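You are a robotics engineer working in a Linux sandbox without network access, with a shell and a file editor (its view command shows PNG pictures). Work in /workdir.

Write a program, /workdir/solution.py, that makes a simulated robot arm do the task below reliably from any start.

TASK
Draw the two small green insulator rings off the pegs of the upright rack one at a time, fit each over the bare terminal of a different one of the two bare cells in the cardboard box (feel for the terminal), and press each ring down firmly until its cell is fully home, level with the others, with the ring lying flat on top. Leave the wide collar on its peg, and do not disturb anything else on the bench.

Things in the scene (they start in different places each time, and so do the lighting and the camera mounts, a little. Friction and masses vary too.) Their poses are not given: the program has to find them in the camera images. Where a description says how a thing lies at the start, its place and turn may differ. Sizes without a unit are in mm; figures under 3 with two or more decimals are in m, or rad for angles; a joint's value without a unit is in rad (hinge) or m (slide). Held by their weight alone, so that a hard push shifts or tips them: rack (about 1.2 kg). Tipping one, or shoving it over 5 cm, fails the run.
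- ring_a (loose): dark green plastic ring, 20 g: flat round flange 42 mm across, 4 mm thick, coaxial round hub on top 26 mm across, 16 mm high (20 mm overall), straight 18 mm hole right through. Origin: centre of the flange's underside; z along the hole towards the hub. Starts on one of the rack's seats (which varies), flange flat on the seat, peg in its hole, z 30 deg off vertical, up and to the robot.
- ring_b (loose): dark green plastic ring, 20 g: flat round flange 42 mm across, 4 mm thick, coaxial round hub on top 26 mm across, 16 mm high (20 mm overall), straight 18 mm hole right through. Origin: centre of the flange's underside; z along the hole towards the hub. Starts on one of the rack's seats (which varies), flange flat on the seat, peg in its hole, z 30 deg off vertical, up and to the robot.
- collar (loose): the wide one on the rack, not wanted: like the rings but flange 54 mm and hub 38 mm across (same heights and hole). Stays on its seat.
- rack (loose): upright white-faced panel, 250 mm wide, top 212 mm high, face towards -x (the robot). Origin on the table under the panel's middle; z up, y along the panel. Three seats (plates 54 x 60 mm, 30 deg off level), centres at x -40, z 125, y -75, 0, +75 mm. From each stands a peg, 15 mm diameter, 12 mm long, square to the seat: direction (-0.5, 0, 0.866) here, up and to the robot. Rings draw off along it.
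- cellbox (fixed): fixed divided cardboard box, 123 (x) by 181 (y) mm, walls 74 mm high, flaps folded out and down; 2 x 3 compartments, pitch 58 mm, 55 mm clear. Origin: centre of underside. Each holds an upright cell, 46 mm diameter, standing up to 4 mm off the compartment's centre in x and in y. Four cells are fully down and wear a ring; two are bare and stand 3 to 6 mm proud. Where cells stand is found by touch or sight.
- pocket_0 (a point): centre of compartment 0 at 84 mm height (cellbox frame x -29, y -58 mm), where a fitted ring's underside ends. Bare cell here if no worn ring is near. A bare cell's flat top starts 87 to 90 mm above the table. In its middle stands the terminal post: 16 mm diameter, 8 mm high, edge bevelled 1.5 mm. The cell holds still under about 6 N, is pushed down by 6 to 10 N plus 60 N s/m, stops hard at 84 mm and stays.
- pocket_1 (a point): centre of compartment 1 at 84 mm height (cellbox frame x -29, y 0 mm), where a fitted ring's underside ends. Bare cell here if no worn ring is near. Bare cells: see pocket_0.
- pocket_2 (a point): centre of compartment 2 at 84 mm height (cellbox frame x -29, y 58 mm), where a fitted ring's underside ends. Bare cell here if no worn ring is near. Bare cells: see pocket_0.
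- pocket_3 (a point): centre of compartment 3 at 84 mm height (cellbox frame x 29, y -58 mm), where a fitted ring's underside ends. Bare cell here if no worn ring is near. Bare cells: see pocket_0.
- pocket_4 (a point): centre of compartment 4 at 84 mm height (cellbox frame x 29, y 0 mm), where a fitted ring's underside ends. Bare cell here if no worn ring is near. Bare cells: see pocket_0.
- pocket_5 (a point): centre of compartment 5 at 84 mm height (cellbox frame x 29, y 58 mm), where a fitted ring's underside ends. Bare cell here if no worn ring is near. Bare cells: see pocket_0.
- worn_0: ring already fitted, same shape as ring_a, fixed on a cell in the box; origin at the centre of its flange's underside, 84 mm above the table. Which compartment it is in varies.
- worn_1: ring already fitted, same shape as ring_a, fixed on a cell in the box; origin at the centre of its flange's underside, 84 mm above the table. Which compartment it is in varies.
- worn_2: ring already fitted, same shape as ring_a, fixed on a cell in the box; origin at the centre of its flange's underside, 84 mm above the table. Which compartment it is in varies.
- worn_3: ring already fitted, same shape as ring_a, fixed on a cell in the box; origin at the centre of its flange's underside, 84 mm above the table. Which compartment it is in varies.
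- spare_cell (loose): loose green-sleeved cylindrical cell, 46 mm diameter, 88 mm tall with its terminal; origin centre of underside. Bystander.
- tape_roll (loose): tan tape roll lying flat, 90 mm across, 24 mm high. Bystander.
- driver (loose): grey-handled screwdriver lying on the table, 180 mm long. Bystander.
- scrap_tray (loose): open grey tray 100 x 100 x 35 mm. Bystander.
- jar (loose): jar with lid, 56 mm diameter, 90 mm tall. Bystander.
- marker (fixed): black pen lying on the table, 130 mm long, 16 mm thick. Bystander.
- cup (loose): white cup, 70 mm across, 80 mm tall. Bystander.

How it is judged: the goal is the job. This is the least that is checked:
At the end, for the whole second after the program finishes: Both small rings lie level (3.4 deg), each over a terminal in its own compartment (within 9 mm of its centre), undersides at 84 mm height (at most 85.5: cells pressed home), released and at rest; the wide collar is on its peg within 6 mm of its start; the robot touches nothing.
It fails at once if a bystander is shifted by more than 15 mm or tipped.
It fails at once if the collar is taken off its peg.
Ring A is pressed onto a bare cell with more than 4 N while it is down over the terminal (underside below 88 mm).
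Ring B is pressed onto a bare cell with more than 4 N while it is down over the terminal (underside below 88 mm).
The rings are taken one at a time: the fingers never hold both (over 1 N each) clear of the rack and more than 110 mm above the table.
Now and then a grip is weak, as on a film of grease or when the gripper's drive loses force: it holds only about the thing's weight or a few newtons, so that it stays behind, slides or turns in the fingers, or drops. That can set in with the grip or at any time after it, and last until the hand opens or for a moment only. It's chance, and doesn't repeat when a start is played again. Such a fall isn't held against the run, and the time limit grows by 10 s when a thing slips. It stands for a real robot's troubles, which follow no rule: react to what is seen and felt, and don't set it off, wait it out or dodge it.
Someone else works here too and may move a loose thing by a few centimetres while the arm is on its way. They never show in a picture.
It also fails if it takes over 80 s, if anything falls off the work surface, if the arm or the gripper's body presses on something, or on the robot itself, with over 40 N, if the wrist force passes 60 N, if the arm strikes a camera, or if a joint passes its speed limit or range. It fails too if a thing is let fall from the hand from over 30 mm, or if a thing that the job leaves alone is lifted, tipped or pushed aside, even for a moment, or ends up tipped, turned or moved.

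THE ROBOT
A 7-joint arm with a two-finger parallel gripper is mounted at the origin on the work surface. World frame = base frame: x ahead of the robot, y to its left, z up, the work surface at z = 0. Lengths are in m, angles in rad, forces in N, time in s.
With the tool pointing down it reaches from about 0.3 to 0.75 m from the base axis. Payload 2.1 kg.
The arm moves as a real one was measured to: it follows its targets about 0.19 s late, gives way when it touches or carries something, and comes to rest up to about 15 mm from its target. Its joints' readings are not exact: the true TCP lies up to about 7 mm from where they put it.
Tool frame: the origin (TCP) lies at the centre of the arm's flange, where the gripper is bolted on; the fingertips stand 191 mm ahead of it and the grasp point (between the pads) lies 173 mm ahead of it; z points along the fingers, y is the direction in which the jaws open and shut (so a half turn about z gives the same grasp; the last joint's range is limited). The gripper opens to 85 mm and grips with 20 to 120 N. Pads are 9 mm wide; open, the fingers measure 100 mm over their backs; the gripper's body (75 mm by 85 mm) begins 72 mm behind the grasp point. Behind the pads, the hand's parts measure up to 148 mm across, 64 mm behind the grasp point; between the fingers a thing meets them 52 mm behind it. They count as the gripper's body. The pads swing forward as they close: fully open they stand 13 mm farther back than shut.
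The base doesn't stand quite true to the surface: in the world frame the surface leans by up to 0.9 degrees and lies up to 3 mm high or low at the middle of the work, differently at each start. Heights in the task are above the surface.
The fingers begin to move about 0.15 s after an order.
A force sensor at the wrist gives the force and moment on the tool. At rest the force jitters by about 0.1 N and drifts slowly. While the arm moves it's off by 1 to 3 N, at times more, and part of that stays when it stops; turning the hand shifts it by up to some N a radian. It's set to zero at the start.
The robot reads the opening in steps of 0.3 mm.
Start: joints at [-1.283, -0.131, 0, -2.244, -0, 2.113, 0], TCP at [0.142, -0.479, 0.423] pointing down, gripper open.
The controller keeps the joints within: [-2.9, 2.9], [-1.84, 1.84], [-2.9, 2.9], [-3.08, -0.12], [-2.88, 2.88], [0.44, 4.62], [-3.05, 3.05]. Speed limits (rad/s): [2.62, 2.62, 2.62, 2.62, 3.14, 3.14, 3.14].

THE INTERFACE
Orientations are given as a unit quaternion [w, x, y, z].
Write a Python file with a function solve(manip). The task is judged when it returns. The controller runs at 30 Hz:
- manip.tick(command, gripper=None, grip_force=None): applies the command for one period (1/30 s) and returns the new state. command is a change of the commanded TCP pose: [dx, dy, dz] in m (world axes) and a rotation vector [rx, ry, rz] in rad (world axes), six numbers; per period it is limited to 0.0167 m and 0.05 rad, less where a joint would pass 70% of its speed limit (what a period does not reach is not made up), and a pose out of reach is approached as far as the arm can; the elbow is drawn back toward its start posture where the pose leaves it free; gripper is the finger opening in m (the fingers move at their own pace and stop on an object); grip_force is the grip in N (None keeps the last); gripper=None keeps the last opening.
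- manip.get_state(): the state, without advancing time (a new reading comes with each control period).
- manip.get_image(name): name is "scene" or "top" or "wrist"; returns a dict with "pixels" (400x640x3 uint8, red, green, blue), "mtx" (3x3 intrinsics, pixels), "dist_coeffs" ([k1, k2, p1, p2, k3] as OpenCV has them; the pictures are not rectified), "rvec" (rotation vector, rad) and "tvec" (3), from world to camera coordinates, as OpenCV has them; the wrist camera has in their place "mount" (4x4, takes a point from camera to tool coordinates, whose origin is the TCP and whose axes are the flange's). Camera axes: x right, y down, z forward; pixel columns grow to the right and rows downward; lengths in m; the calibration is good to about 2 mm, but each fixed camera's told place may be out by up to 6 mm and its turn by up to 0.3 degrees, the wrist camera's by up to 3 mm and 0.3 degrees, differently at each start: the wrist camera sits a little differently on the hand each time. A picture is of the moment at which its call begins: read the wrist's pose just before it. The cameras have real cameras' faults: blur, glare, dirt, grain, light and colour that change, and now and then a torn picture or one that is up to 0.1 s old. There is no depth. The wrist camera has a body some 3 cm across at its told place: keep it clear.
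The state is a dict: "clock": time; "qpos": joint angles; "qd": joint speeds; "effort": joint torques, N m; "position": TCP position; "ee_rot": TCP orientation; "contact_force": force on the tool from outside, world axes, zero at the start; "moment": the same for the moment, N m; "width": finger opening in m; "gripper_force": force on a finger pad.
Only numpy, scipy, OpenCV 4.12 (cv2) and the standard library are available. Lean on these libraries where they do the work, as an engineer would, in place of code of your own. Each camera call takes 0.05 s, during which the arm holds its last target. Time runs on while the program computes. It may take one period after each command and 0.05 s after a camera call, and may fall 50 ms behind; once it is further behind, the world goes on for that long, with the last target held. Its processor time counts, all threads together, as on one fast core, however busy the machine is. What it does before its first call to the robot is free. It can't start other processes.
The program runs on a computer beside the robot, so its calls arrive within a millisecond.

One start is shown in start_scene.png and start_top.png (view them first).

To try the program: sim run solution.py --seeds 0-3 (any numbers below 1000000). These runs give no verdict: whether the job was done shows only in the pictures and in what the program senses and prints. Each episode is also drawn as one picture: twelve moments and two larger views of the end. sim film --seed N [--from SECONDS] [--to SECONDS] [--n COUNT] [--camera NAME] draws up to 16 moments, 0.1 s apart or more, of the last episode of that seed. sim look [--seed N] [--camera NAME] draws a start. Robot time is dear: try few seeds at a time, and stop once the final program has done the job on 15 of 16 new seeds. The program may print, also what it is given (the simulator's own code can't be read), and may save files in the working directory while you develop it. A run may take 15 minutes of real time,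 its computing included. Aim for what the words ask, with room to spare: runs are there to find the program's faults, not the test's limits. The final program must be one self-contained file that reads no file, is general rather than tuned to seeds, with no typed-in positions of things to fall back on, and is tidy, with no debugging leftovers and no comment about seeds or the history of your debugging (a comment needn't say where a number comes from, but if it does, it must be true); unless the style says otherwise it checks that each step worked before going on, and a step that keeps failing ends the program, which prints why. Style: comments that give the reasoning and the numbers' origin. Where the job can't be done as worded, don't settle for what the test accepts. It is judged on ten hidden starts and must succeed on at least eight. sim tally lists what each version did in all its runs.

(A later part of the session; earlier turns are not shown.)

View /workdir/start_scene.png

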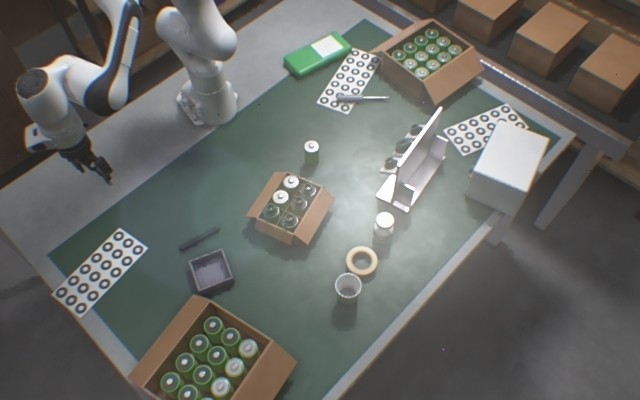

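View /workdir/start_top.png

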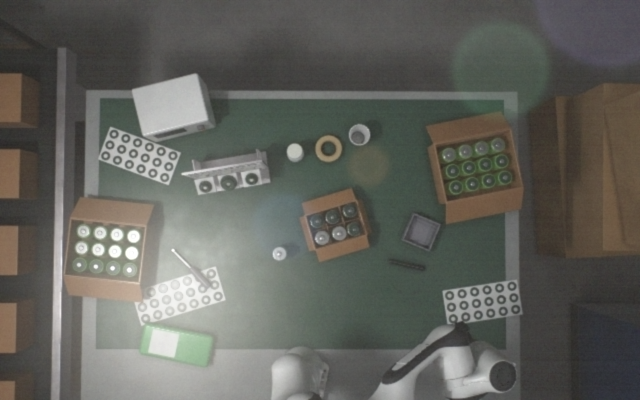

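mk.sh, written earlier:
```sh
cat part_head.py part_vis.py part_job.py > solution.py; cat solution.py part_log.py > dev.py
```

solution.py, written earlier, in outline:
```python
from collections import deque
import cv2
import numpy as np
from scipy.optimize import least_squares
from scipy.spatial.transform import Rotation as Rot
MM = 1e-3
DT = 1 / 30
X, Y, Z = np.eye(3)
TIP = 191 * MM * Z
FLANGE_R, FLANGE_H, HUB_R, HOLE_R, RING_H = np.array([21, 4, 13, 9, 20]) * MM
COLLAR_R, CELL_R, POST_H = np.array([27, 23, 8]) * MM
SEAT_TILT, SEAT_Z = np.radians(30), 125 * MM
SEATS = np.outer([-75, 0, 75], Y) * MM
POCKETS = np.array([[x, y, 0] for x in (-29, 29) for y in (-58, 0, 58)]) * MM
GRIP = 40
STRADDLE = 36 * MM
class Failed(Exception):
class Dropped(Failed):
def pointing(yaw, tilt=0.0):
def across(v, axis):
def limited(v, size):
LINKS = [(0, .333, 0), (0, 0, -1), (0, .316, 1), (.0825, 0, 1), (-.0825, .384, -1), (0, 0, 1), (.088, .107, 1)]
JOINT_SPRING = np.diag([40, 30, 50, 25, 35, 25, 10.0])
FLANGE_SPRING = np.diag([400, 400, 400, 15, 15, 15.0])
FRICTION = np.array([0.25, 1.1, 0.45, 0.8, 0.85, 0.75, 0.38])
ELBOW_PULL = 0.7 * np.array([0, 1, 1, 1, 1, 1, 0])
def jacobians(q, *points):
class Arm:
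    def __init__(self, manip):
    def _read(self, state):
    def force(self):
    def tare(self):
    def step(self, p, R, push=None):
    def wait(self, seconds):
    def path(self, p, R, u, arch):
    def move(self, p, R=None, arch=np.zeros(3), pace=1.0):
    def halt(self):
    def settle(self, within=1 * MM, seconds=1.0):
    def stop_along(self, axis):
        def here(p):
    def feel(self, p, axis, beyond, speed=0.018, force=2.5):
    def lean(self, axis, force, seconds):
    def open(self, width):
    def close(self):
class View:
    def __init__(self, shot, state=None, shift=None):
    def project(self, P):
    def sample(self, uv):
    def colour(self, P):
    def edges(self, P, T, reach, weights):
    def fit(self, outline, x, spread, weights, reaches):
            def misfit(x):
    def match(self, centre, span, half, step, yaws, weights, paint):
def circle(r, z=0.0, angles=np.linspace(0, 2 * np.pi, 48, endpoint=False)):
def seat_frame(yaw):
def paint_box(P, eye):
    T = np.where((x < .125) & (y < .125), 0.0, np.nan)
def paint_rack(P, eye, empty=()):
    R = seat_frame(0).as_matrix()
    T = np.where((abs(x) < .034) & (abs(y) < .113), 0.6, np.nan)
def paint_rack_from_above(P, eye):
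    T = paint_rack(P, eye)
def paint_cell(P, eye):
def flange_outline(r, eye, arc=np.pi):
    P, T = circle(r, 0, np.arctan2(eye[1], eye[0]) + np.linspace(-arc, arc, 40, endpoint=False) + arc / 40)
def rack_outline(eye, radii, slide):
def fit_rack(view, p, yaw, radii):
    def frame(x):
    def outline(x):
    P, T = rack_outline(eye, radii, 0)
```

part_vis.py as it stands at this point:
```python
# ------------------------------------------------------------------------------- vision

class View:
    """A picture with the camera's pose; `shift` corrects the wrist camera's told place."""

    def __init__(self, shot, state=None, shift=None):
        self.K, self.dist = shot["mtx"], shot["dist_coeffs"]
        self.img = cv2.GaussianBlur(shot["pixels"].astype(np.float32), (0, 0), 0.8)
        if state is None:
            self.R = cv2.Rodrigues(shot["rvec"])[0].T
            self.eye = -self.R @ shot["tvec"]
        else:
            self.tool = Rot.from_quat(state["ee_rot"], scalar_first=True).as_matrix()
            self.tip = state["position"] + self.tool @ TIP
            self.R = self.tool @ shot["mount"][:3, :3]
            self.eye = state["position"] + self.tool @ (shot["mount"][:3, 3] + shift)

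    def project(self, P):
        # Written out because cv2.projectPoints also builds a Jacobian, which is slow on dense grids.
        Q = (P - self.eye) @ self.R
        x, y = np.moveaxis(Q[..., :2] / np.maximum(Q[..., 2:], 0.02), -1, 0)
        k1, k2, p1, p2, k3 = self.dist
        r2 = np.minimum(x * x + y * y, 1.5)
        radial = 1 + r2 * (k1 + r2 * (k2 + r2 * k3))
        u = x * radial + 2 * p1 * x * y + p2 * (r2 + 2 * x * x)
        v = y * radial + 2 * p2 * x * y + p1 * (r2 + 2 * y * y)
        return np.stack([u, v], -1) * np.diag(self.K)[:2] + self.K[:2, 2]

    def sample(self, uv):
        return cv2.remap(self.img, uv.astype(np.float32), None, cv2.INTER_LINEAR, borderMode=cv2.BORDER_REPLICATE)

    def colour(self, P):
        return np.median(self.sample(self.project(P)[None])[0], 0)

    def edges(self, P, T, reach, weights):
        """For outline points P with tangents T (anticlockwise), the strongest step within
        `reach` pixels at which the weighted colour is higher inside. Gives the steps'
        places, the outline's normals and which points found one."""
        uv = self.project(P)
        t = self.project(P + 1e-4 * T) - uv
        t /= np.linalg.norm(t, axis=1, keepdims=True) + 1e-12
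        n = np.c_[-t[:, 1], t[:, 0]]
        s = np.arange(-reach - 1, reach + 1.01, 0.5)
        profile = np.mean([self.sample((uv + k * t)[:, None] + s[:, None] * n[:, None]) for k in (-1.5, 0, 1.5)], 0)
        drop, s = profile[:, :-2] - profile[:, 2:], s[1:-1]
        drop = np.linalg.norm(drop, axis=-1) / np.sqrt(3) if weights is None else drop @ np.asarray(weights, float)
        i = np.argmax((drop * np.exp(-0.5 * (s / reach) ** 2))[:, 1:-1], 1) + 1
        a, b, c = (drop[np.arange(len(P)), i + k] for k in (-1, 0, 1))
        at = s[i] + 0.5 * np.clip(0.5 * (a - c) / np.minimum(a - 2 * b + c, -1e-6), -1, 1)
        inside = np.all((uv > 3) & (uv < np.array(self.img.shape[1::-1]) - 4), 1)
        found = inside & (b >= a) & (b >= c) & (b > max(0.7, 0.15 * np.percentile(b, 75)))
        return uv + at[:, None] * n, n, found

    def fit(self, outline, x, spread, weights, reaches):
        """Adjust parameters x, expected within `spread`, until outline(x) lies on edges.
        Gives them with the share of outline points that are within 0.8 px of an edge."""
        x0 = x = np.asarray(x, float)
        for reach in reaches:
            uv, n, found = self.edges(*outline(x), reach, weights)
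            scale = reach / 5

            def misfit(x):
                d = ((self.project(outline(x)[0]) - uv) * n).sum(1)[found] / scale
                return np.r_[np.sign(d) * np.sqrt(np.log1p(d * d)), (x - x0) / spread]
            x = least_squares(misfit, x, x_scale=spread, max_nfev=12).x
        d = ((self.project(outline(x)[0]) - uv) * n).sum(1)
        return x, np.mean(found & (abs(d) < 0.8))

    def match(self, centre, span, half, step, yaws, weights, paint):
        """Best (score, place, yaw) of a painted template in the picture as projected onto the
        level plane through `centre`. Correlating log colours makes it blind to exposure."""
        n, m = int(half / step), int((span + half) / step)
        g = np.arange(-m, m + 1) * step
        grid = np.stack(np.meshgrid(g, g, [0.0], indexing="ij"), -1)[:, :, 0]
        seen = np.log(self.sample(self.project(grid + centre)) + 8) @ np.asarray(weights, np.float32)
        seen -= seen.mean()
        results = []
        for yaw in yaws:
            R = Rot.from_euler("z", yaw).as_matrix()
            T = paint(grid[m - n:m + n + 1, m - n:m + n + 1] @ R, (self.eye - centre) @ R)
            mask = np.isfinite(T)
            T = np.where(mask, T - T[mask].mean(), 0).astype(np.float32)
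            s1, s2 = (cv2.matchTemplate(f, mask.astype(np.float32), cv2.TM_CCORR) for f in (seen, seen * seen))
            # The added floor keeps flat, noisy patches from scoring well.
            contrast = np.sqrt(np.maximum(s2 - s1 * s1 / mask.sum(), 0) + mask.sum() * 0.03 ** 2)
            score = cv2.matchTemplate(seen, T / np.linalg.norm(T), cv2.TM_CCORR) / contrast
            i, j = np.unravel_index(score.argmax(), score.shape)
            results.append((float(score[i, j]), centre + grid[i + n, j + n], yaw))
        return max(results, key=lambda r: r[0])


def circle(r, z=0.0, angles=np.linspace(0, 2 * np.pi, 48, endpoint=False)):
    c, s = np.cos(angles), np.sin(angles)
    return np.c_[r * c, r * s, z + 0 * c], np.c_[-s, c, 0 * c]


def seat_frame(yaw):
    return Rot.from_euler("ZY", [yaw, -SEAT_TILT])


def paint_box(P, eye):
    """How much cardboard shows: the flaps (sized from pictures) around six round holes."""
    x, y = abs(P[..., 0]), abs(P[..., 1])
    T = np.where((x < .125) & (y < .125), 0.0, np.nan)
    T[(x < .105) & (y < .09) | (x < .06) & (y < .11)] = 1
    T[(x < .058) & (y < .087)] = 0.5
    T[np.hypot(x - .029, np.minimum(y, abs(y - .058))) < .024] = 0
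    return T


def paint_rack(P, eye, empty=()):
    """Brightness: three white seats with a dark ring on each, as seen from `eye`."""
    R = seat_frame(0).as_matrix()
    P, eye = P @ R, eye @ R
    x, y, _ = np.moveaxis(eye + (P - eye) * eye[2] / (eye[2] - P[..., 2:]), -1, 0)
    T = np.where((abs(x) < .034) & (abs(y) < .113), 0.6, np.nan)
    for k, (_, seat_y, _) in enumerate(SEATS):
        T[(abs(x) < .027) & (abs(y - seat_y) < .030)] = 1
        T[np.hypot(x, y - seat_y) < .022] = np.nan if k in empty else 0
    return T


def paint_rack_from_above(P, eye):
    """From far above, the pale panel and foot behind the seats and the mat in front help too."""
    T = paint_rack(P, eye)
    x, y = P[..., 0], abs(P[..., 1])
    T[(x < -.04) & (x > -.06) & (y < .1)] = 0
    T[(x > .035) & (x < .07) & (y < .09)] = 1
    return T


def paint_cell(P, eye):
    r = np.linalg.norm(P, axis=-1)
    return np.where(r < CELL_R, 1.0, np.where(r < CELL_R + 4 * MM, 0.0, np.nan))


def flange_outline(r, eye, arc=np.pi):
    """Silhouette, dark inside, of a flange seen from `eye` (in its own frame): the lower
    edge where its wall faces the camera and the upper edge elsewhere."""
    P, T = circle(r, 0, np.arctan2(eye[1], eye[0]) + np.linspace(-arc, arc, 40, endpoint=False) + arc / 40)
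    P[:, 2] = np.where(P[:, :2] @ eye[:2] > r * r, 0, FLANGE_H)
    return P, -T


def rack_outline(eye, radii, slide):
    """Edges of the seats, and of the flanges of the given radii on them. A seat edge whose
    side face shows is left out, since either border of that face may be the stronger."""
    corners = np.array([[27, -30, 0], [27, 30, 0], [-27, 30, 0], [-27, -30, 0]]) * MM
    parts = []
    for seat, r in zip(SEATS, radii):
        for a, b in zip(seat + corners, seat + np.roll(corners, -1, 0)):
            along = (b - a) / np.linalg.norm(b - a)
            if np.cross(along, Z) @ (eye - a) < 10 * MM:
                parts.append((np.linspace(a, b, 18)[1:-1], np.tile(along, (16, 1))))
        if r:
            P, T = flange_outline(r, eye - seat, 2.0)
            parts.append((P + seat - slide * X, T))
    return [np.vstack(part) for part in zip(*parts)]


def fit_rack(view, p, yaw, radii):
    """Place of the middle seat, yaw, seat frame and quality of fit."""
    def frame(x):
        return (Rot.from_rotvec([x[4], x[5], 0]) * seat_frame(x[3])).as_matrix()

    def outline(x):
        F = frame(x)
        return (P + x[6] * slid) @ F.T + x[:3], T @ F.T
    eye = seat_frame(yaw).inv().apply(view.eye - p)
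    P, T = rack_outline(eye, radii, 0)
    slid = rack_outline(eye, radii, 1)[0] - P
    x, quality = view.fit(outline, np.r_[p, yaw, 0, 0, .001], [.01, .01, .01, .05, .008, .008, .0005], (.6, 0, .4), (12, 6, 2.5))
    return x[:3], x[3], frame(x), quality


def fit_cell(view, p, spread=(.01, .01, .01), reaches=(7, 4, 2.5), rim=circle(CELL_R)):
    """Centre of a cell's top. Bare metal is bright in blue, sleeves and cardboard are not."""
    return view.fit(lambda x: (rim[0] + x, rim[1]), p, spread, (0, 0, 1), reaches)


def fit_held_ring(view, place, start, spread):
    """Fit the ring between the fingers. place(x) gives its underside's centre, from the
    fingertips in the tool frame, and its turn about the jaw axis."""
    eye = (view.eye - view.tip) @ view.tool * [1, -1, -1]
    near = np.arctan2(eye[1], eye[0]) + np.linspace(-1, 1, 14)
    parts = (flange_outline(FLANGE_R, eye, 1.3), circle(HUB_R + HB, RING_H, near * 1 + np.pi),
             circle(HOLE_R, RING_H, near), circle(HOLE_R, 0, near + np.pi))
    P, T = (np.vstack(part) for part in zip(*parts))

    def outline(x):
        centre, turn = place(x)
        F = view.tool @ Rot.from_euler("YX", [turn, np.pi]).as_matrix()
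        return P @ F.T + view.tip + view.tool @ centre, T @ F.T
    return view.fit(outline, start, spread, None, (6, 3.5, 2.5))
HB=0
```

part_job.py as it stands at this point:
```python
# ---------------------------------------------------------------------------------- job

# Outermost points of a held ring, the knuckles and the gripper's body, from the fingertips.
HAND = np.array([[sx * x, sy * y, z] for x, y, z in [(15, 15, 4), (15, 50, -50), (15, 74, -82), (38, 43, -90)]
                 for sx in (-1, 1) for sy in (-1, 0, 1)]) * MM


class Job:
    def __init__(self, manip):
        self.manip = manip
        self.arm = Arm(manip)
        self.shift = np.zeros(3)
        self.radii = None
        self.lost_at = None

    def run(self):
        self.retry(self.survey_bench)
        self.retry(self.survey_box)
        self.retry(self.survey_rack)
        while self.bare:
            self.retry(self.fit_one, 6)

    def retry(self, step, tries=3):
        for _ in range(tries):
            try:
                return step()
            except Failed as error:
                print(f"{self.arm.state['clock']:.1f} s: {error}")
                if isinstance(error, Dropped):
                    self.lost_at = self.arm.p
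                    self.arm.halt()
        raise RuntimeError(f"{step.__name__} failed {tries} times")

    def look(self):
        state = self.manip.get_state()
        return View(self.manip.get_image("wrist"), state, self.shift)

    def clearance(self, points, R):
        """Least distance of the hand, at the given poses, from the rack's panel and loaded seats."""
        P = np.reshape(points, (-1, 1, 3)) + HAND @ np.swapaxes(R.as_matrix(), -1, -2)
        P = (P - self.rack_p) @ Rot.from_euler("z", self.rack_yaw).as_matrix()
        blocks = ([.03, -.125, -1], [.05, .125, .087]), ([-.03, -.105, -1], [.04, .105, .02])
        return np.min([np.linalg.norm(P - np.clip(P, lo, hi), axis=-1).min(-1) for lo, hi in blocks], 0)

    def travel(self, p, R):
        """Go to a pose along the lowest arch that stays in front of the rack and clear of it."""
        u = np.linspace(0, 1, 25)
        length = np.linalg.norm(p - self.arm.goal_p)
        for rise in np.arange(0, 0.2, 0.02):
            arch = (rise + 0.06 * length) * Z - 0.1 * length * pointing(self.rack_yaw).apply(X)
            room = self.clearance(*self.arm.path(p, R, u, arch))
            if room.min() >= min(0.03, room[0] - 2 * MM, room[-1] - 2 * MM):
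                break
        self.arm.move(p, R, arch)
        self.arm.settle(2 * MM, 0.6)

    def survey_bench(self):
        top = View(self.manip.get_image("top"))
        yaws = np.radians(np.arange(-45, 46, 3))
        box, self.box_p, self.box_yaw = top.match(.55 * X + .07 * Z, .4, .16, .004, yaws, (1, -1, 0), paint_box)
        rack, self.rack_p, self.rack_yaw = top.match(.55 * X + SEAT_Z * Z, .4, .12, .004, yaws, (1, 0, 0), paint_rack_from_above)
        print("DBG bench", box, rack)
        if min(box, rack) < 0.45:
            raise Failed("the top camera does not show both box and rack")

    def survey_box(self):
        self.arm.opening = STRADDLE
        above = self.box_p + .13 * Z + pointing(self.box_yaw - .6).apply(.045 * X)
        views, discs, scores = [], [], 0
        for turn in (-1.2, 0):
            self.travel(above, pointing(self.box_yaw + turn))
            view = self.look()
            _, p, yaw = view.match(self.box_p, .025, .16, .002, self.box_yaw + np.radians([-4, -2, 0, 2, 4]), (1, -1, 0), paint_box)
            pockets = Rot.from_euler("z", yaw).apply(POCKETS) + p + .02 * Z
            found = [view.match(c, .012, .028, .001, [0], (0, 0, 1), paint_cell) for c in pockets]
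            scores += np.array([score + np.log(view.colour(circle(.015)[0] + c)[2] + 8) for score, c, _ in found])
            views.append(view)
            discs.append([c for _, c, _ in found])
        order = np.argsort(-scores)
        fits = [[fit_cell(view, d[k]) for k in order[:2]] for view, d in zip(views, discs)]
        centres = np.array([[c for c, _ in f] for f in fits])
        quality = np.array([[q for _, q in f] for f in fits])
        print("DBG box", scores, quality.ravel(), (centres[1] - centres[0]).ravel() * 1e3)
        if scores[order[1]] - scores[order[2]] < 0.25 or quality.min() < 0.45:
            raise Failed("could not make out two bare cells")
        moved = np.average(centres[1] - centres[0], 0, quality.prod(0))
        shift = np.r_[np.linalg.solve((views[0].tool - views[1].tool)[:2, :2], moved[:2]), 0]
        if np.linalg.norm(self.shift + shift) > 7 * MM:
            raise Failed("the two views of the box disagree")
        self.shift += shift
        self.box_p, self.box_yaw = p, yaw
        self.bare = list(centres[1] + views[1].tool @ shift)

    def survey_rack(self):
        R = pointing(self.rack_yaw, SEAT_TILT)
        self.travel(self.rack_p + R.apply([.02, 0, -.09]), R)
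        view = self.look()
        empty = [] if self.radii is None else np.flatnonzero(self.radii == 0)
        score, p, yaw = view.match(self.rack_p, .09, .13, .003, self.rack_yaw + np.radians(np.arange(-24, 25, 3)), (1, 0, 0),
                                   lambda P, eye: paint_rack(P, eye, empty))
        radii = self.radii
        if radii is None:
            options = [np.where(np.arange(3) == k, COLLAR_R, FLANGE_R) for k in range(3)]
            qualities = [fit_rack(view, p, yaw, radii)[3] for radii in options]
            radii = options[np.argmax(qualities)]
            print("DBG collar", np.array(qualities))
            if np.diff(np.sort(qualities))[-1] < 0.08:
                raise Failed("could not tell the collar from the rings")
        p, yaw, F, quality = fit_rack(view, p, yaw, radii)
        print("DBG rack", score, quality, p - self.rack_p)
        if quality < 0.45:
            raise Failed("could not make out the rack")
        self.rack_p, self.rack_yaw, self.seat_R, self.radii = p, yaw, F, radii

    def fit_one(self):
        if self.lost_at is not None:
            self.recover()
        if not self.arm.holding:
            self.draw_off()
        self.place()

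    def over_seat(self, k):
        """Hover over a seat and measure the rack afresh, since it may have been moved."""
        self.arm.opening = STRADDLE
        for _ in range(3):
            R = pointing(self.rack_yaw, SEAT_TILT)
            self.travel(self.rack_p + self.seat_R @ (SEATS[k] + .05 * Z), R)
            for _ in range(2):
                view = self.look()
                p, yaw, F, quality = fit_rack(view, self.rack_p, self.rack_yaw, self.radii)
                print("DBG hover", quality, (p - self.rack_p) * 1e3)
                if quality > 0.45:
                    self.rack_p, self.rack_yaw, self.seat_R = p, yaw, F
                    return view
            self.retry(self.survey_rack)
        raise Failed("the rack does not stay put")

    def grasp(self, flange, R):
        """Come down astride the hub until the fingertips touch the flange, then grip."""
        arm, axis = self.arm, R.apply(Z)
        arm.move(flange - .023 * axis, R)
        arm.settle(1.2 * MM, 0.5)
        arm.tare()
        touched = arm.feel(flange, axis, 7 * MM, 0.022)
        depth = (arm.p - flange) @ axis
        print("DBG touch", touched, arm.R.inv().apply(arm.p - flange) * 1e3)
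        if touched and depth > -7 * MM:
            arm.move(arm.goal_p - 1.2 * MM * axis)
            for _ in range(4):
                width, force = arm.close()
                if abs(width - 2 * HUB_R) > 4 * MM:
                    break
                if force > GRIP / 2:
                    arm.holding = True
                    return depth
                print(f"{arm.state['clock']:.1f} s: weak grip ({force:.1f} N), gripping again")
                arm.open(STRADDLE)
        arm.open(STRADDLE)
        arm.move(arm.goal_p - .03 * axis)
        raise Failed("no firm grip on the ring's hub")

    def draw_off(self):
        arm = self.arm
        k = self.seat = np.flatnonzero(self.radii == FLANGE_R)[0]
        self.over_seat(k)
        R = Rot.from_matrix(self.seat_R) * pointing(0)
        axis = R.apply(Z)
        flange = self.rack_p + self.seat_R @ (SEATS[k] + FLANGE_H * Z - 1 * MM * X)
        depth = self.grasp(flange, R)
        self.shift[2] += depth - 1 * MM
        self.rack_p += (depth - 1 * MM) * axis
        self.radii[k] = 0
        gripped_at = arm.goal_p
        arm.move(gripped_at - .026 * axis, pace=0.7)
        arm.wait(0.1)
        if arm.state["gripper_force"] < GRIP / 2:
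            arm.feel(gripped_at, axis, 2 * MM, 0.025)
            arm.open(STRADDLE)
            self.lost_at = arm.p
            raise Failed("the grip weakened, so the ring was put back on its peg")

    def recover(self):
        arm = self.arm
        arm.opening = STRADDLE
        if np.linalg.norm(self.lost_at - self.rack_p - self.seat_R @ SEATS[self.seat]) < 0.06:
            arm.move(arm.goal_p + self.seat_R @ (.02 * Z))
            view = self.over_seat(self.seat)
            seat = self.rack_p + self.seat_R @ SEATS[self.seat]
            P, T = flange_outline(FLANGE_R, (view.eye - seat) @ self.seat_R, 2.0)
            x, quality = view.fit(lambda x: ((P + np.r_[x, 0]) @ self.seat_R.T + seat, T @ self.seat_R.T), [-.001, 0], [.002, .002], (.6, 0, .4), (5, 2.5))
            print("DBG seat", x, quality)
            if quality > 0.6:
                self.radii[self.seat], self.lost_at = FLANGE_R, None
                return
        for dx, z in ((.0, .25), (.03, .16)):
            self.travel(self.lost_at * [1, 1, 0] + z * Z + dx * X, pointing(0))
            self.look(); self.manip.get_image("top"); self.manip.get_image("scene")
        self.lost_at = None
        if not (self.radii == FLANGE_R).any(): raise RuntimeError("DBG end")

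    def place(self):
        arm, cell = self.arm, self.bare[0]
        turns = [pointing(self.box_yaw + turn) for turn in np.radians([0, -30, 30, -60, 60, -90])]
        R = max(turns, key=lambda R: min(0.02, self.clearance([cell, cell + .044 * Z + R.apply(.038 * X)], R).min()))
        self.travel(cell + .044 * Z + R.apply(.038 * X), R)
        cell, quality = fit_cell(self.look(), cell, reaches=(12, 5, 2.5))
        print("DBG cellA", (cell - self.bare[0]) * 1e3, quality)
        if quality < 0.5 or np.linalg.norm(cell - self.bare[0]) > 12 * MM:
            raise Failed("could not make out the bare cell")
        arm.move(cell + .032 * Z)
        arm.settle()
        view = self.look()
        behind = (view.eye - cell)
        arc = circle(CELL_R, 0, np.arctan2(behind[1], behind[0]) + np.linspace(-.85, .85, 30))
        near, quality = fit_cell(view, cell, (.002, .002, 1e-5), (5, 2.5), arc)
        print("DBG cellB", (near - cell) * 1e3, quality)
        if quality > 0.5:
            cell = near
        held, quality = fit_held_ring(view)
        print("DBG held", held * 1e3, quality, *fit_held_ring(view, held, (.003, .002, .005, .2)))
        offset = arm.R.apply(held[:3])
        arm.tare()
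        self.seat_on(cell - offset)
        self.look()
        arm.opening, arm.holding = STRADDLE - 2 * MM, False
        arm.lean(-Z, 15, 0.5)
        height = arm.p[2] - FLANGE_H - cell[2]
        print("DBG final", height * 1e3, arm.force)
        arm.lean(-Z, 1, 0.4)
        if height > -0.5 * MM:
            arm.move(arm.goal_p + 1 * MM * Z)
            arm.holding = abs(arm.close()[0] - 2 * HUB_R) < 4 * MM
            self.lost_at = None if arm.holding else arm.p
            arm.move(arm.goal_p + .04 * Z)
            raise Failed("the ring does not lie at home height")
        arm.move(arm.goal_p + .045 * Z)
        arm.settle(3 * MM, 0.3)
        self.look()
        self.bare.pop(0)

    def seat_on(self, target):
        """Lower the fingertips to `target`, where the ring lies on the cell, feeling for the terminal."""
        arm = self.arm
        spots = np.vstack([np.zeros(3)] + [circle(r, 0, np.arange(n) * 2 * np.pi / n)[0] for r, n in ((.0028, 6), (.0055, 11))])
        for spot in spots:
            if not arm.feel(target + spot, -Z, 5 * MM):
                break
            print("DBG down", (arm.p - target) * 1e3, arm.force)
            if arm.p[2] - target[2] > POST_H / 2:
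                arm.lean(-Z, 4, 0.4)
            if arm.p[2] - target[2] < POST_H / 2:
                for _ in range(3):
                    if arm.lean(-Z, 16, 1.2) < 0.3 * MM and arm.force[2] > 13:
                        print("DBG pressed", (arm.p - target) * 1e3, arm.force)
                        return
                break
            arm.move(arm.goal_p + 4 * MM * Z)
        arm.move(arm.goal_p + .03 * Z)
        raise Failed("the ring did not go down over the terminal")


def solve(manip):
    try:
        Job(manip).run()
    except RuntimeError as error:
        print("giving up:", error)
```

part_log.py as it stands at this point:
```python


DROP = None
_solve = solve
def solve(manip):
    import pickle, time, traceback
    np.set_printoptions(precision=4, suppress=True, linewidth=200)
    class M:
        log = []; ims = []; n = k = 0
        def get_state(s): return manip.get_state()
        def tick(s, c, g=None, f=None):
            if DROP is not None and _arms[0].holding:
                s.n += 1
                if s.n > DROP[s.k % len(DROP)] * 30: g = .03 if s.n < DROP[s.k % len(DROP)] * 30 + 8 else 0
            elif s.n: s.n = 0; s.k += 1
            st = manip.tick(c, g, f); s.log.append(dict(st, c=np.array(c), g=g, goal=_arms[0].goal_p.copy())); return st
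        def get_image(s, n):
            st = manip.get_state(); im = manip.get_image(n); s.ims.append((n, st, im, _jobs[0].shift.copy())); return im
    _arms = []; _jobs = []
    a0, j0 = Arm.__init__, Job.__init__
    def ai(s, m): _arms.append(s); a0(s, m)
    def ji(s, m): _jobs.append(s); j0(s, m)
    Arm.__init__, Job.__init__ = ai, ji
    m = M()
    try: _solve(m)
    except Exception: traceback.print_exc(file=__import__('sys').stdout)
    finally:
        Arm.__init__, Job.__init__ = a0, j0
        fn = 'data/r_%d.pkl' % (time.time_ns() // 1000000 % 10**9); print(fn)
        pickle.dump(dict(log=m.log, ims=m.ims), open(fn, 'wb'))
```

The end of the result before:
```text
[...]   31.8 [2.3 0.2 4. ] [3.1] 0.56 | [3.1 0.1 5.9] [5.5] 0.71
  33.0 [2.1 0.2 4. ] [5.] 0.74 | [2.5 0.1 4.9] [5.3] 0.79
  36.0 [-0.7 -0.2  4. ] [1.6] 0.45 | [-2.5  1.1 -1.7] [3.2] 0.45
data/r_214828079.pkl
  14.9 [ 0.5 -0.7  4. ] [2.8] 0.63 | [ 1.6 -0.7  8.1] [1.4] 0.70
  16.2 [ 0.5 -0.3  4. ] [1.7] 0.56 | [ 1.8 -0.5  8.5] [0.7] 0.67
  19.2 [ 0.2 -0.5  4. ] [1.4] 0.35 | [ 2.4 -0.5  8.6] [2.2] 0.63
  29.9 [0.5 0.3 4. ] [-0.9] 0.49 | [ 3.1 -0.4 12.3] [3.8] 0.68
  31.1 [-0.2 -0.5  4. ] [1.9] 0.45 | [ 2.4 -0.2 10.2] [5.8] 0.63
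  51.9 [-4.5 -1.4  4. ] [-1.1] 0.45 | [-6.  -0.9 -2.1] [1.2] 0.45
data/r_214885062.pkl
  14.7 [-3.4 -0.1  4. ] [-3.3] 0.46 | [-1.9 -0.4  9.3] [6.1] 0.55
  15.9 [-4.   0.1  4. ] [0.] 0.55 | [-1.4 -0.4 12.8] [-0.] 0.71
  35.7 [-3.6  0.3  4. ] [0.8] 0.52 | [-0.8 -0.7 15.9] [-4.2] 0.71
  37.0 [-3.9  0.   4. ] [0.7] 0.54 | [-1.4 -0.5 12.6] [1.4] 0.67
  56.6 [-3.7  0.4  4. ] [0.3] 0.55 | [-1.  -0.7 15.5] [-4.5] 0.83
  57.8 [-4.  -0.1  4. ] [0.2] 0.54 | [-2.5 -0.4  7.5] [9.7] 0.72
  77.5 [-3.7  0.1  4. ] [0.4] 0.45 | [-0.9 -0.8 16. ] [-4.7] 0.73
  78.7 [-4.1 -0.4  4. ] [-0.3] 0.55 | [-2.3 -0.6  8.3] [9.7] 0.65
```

```bash
cd /workdir; cat > v10.py <<'E'
from solution import *
import pickle,glob
np.set_printoptions(precision=2,suppress=True,linewidth=200)
cases={'27923':[(16.9,2.6),(15.6,2.6),(32.1,2.2),(30.9,2.2)],'35707':[(30.5,3.4),(29.3,3.4)],'99908':[(17.2,1.3),(16.0,1.3),(32.7,-.2)],'03033':[(17.4,3.3),(16.2,3.3),(33.0,.2)],'28079':[(16.2,.7),(14.9,.7)]}
C=[]
for f in sorted(glob.glob('data/r_*')):
    if f[-9:-4] not in cases: continue
    d=pickle.load(open(f,'rb'))
    for t,h in cases[f[-9:-4]]:
        nm,st,sh,shift=min(d['ims'],key=lambda i:abs(i[1]['clock']-t)); v=View(sh,st,shift)
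        eye=(v.eye-v.tip)@v.tool*[1,-1,-1]; near=np.arctan2(eye[1],eye[0])+np.linspace(-1,1,14)
        def outline(x):
            parts=(flange_outline(x[2],eye,1.3),circle(x[3],RING_H,near+np.pi),circle(x[4],RING_H,near),circle(x[5],0,near+np.pi))
            P,T=(np.vstack(p) for p in zip(*parts)); F=v.tool@np.diag([1,-1,-1]); return P@F.T+v.tip+v.tool@[x[0],x[1],.004+h*MM*.5],T@F.T
        x,q=v.fit(outline,[.001,0,.0207,.013,.009,.009],[.003]*2+[.001]*4,None,(5,3,2)); print(f[-9:-4],t,x*1e3,q)
        a=cv2.resize(sh['pixels'][195:315,295:410,::-1],None,fx=3.5,fy=3.5,interpolation=cv2.INTER_CUBIC)
        for u in v.project(outline(x)[0]): cv2.circle(a,tuple(np.round((u-[295,195])*3.5+1.25).astype(int)),1,(0,0,255),-1)
        C.append(a)
C+=[C[0]*0]*(-len(C)%5)
cv2.imwrite('pics/a.png',np.vstack([np.hstack(C[i:i+5]) for i in range(0,len(C),5)]))
E
python3 v10.py
```

View /workdir/pics/a.png

```text
27923 16.9 [-0.46  0.1  20.23 12.46  9.1   9.2 ] 0.8780487804878049
27923 15.6 [-0.54  0.1  20.22 12.48  8.98  9.12] 0.7804878048780488
27923 32.1 [-0.9   0.12 20.39 12.63  9.18  9.31] 0.8414634146341463
27923 30.9 [-0.83  0.13 20.41 12.52  7.84  9.03] 0.6097560975609756
35707 30.5 [ 1.28 -0.16 20.46 12.24  9.02  9.95] 0.6463414634146342
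35707 29.3 [ 1.04 -0.25 20.16 12.42  9.    8.8 ] 0.7439024390243902
99908 17.2 [-0.58  0.09 20.3  12.82  8.55  9.12] 0.7804878048780488
99908 16.0 [ 0.08 -0.15 20.99 12.2   9.32  8.53] 0.7439024390243902
99908 32.7 [-0.51 -0.01 20.47 12.58  8.67  8.96] 0.8292682926829268
03033 17.4 [ 0.9   0.19 20.38 12.55  9.93 10.29] 0.8414634146341463
03033 16.2 [ 1.13  0.14 20.45 12.43 10.09  8.76] 0.7195121951219512
03033 33.0 [ 1.04  0.21 20.38 12.68  8.83 10.47] 0.6707317073170732
28079 16.2 [-0.63 -0.17 20.11 12.8   8.64  9.39] 0.6585365853658537
28079 14.9 [-0.35 -0.41 20.41 12.53  9.3   8.89] 0.6341463414634146
```

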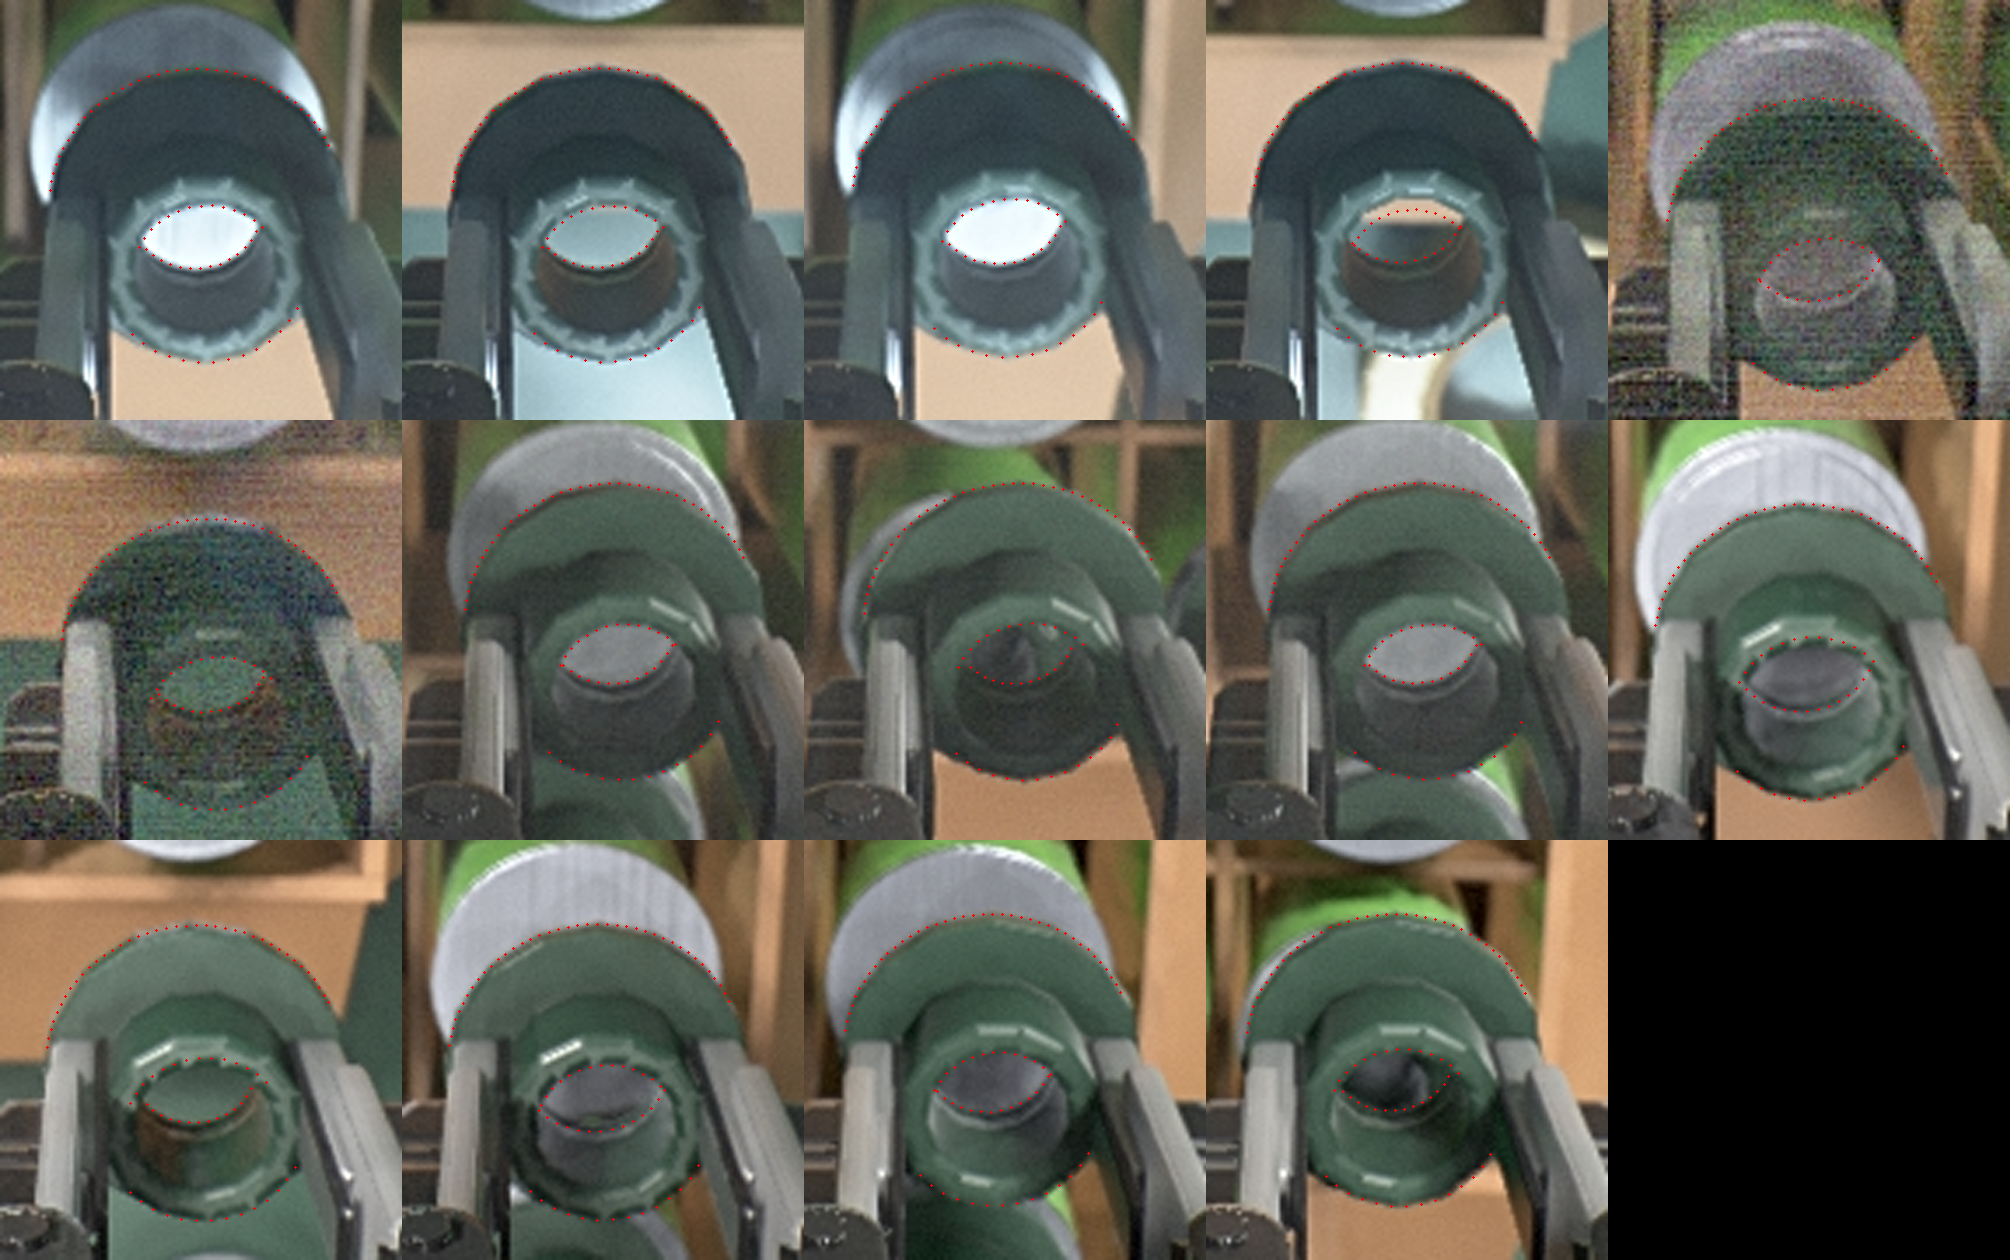

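```bash
cd /workdir; python3 - <<'E'
s=open('part_vis.py').read()
a=s.index("def fit_held_ring")
s=s[:a]+'''def fit_held_ring(view, place, start, spread, hole=False):
    """Fit the ring between the fingers. place(x) gives its underside's centre, from the
    fingertips in the tool frame, and its turn about the jaw axis. The outer silhouette
    fixes its place; its turn shows in the gap seen through the `hole`."""
    eye = (view.eye - view.tip) @ view.tool * [1, -1, -1]
    near = np.arctan2(eye[1], eye[0]) + np.linspace(-1, 1, 14)
    parts = [flange_outline(FLANGE_R, eye, 1.3), circle(HUB_R - FACETS, RING_H, near + np.pi)]
    if hole:
        parts += circle(HOLE_R, RING_H, near), circle(HOLE_R, 0, near + np.pi)
    P, T = (np.vstack(part) for part in zip(*parts))

    def outline(x):
        centre, turn = place(x)
        F = view.tool @ Rot.from_euler("YX", [turn, np.pi]).as_matrix()
        return P @ F.T + view.tip + view.tool @ centre, T @ F.T
    return view.fit(outline, start, spread, None, (6, 3.5, 2.5))


'''
s=s.replace("P, T = circle(r, 0, np.arctan2(eye[1]","P, T = circle(r - FACETS, 0, np.arctan2(eye[1]")
open('part_vis.py','w').write(s)
s=open('part_head.py').read()
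s=s.replace("GRIP = 40","# The rings are faceted: their outlines measure this much under the nominal radii in pictures.\nFACETS = 0.55 * MM\nGRIP = 40")
open('part_head.py','w').write(s)

s=open('part_job.py').read()
s=s.replace('''        self.retry(self.survey_rack)
        while''','''        self.retry(self.touch_terminals)
        self.retry(self.survey_rack)
        while''')
s=s.replace('''        self.arm.opening = STRADDLE
        above =''','''        self.arm.opening = 0.0
        above =''')
s=s.replace('''    def survey_rack(self):
''','''    def touch_terminals(self):
        arm, heights = self.arm, []
        for cell in self.bare:
            terminal = cell + POST_H * Z
            self.travel(terminal + .014 * Z, self.upright_at(cell), 0.2)
            arm.tare()
            touched = arm.feel(terminal, -Z, 7 * MM, 0.016, 2.0)
            heights.append(arm.p[2] - POST_H)
            arm.move(arm.goal_p + .022 * Z, pace=1.3)
            if not touched or abs(heights[-1] - cell[2]) > 7 * MM:
                raise Failed("did not feel the terminal where it was seen")
        print("DBG tops", (np.array(self.bare)[:, 2] - heights) * 1e3, self.shift)
        self.shift[2] += np.mean(np.array(self.bare)[:, 2] - heights)
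        self.bare = [np.r_[cell[:2], z] for cell, z in zip(self.bare, heights)]
        self.tops = heights

    def upright_at(self, p):
        turns = [pointing(self.box_yaw + turn) for turn in np.radians([0, -30, 30, -60, 60, -90])]
        return max(turns, key=lambda R: min(0.02, self.clearance([p, p + .04 * Z], R).min()))

    def survey_rack(self):
        self.arm.opening = STRADDLE
''')
s=s.replace("def travel(self, p, R):","def travel(self, p, R, settle=0.6):").replace("self.arm.settle(2 * MM, 0.6)","self.arm.settle(2 * MM, settle)")
s=s.replace('''                    arm.holding = True
                    return depth
''','''                    return self.note_grip()
''')
s=s.replace('''    def draw_off(self):''','''    def note_grip(self):
        self.arm.holding = True
        self.gripped, quality = self.held_flat(self.look(), np.zeros(2))
        print("DBG gripped", self.gripped * 1e3, quality)

    def held_flat(self, view, guess):
        return fit_held_ring(view, lambda x: (np.r_[x, FLANGE_H], 0), guess, [.003, .002])

    def ring_in_hand(self, view):
        """Underside centre of the ring in the tool frame, and whether it has slipped."""
        flat, quality = self.held_flat(view, self.gripped)
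        print("DBG flat", flat * 1e3, quality)
        if quality > 0.5 and abs(flat[0] - self.gripped[0]) < 0.9 * MM:
            return np.r_[flat, FLANGE_H], False
        down = Rot.from_euler("y", -SEAT_TILT / 2)

        def place(x):
            return np.r_[self.gripped, FLANGE_H] + down.apply(x[:3]) + .008 * np.sin(x[3]) * X, x[3]
        fits = [fit_held_ring(view, place, [0, 0, slide, turn], [.0015, .001, .006, .15], True)
                for slide in (0, .004, .008, .012) for turn in (-.2, 0, .2)]
        x, quality = max(fits, key=lambda f: f[1])
        print("DBG slipped", place(x), quality)
        return place(x)[0], True

    def draw_off(self):''')
s=s.replace('''        depth = self.grasp(flange, R)
        self.shift[2] += depth - 1 * MM
        self.rack_p += (depth - 1 * MM) * axis
''','''        self.grasp(flange, R)
''')
a=s.index("    def place(self):"); b=s.index("def solve")
s=s[:a]+'''    def place(self):
        arm, cell = self.arm, self.bare[0]
        self.travel(cell + .042 * Z, self.upright_at(cell), 0.8)
        for _ in range(3):
            view = self.look()
            side = view.eye - cell
            arc = circle(CELL_R, 0, np.arctan2(side[1], side[0]) + np.linspace(-.9, .9, 30))
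            seen, quality = fit_cell(view, cell, (.003, .003, 1e-5), (8, 4, 2.5), arc)
            print("DBG cellB", (seen - cell) * 1e3, quality)
            if quality > 0.5:
                cell = seen
                break
        held, slipped = self.ring_in_hand(view)
        target = cell - arm.R.apply(held)
        arm.move(target + (.021 if slipped else .014) * Z)
        arm.settle(1 * MM, 0.4)
        arm.tare()
        self.feel_for_terminal(target, slipped)
        arm.opening, arm.holding = 2 * HUB_R + 5 * MM, False
        arm.lean(-Z, 4, 0.6)
        print("DBG loose", (arm.p - cell - FLANGE_H * Z) * 1e3, arm.force)
        home = False
        if arm.p[2] - FLANGE_H - cell[2] < POST_H / 2:
            for _ in range(3):
                home = arm.lean(-Z, 17, 1.3) < 0.2 * MM and arm.force[2] > 14
                if home:
                    break
            height = arm.p[2] - FLANGE_H
            print("DBG pressed", (height - self.tops[0]) * 1e3, arm.force, home)
            self.look()
            if height > self.tops[0] - 1.5 * MM:
                home, self.bare[0][2] = False, min(cell[2], height - POST_H)
            arm.lean(-Z, 1, 0.4)
        if not home:
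            arm.move(arm.goal_p + 1 * MM * Z)
            if abs(arm.close()[0] - 2 * HUB_R) < 4 * MM:
                self.note_grip()
            else:
                self.lost_at = arm.p
            arm.move(arm.goal_p + .035 * Z)
            raise Failed("the ring did not go home")
        arm.opening = STRADDLE
        arm.move(arm.goal_p + .04 * Z)
        arm.settle(3 * MM, 0.2)
        self.look()
        self.bare.pop(0)
        self.tops.pop(0)

    def feel_for_terminal(self, target, slipped):
        arm = self.arm
        spots = np.vstack([np.zeros(3)] + [circle(r, 0, np.arange(n) * 2 * np.pi / n)[0] for r, n in ((.0028, 6), (.0055, 11))])
        for spot in spots:
            touched = arm.feel(target + spot, -Z, 12 * MM)
            print("DBG down", (arm.p - target) * 1e3, arm.force)
            if not touched:
                break
            if slipped or np.linalg.norm(arm.force[:2]) > 3.5:
                return
            if arm.p[2] - target[2] > POST_H / 2:
                arm.lean(-Z, 4, 0.4)
            if arm.p[2] - target[2] < POST_H / 2:
                return
            arm.move(arm.goal_p + 4 * MM * Z)
        arm.move(arm.goal_p + .035 * Z)
        raise Failed("did not find the terminal")


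'''+s[b:]
open('part_job.py','w').write(s)
E
sh mk.sh; sed 's/^DROP = None/DROP = [1.3, 2.1]/' dev.py > devd.py; sim run devd.py --seeds 11,12;  sed 's/^DROP = None/DROP = [0.7, 2.6]/' dev.py > devd.py; sim run devd.py --seeds 13
```

```text
seed 11: ran (34.76 s, 0.29 s of it while the program computed)
  peaks (forces smoothed over 0.04 s; joint_speed as a share of its limit): {'wrist_N': 5.59, 'joint_speed': 0.54}
  printed:
    DBG bench 0.6288587425613372 0.7698253290749301
    DBG box [10.3212 10.2527 10.1928 12.6256 12.678  10.2643] [0.8542 0.7917 0.7708 0.75  ] [ 0.3029  2.0733 -0.7187  0.3207  2.4355  0.2421]
    DBG tops [1.2521 0.793 ] [-0.0018  0.0009  0.    ]
    DBG collar [0.8589 0.5565 0.5806]
    DBG rack 0.591341068827303 0.8588709677419355 [ 0.0104  0.008  -0.0002]
    DBG hover 0.7844827586206896 [-0.0318 -0.7737 -0.3053]
    DBG touch True [ 0.2272 -0.0565  0.1114]
    DBG gripped [-0.8994  0.5242] 0.6481481481481481
    20.1 s: the ring slipped out of the fingers
    DBG hover 0.703125 [-0.4716  0.8965 -1.3366]
    DBG touch True [ 0.6525 -0.2969 -0.5472]
    DBG gripped [-0.8443  0.5832] 0.6851851851851852
    30.5 s: the ring slipped out of the fingers
    giving up: DBG end
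    data/r_215141949.pkl
seed 12: ran (42.36 s, 0.31 s of it while the program computed)
  peaks (forces smoothed over 0.04 s; joint_speed as a share of its limit): {'wrist_N': 6.49, 'joint_speed': 0.57}
  printed:
    DBG bench 0.8051262137402797 0.7642840143297194
    DBG box [12.4082  9.3835  9.0345  8.6828  9.1046 11.7841] [0.875  0.9167 0.9167 0.875 ] [ 0.535  -2.589  -1.0576  0.5895 -2.1142  0.3527]
    DBG tops [3.4852 2.4477] [ 0.0018 -0.0012  0.    ]
    DBG collar [0.5603 0.5819 0.8405]
    DBG rack 0.6480144257775822 0.8405172413793104 [-0.0015 -0.0008  0.0054]
    DBG hover 0.7241379310344828 [ 0.9581 -1.2895  0.3912]
    DBG touch True [ 0.8553 -0.1044  1.6914]
    DBG gripped [ 0.1408 -0.2757] 0.7962962962962963
    20.1 s: the grip weakened, so the ring was put back on its peg
    DBG hover 0.65625 [ 2.3609 -0.129   0.295 ]
    DBG seat [-0.0017  0.    ] 0.75
    DBG hover 0.7327586206896551 [-0.0464  0.0681 -0.1935]
    DBG touch True [0.4567 0.0799 1.5261]
    DBG gripped [-0.0402 -0.2547] 0.7407407407407407
    27.5 s: the ring slipped out of the fingers
    DBG hover 0.7604166666666666 [-0.1742  0.9283 -0.5595]
    DBG touch True [ 0.1037 -0.0855  1.0208]
    DBG gripped [-0.6532 -0.2156] 0.8148148148148148
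    38.0 s: the ring slipped out of the fingers
    giving up: DBG end
    data/r_215158259.pkl
seed 11 drawn, picture: /workdir/pics/film_24_11.png
seed 12 drawn, picture: /workdir/pics/film_24_12.png
2 run
seed 13: ran (36.55 s, 0.3 s of it while the program computed)
  peaks (forces smoothed over 0.04 s; joint_speed as a share of its limit): {'wrist_N': 4.53, 'joint_speed': 0.66}
  printed:
    DBG bench 0.8336297507625725 0.7410291501402709
    DBG box [10.1374 10.1092  9.9531 12.4949 12.5671 10.0676] [0.8542 0.8958 0.9167 0.8333] [-2.1632 -0.7296  1.1393 -2.0067 -0.6311  0.5782]
    DBG tops [3.496  3.3297] [0.0013 0.0015 0.    ]
    DBG collar [0.5517 0.7759 0.5647]
    DBG rack 0.55462334106282 0.7758620689655172 [0.0004 0.0022 0.0052]
    DBG hover 0.6422413793103449 [ 0.862  -1.3848  0.8099]
    DBG touch True [0.389  0.5544 1.5523]
    DBG gripped [0.7785 0.1601] 0.4444444444444444
    19.7 s: the ring slipped out of the fingers
    DBG hover 0.5729166666666666 [ 1.2099 -0.5891  0.245 ]
    DBG seat [-0.0003  0.0009] 0.225
    DBG hover 0.7291666666666666 [-1.5306  1.6395 -2.1999]
    DBG touch True [ 0.4399 -0.1818 -0.0483]
    DBG gripped [0.2146 0.3436] 0.5185185185185185
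    32.2 s: the ring slipped out of the fingers
    giving up: DBG end
    data/r_215220530.pkl
seed 13 drawn, picture: /workdir/pics/film_25_13.png
1 run
```

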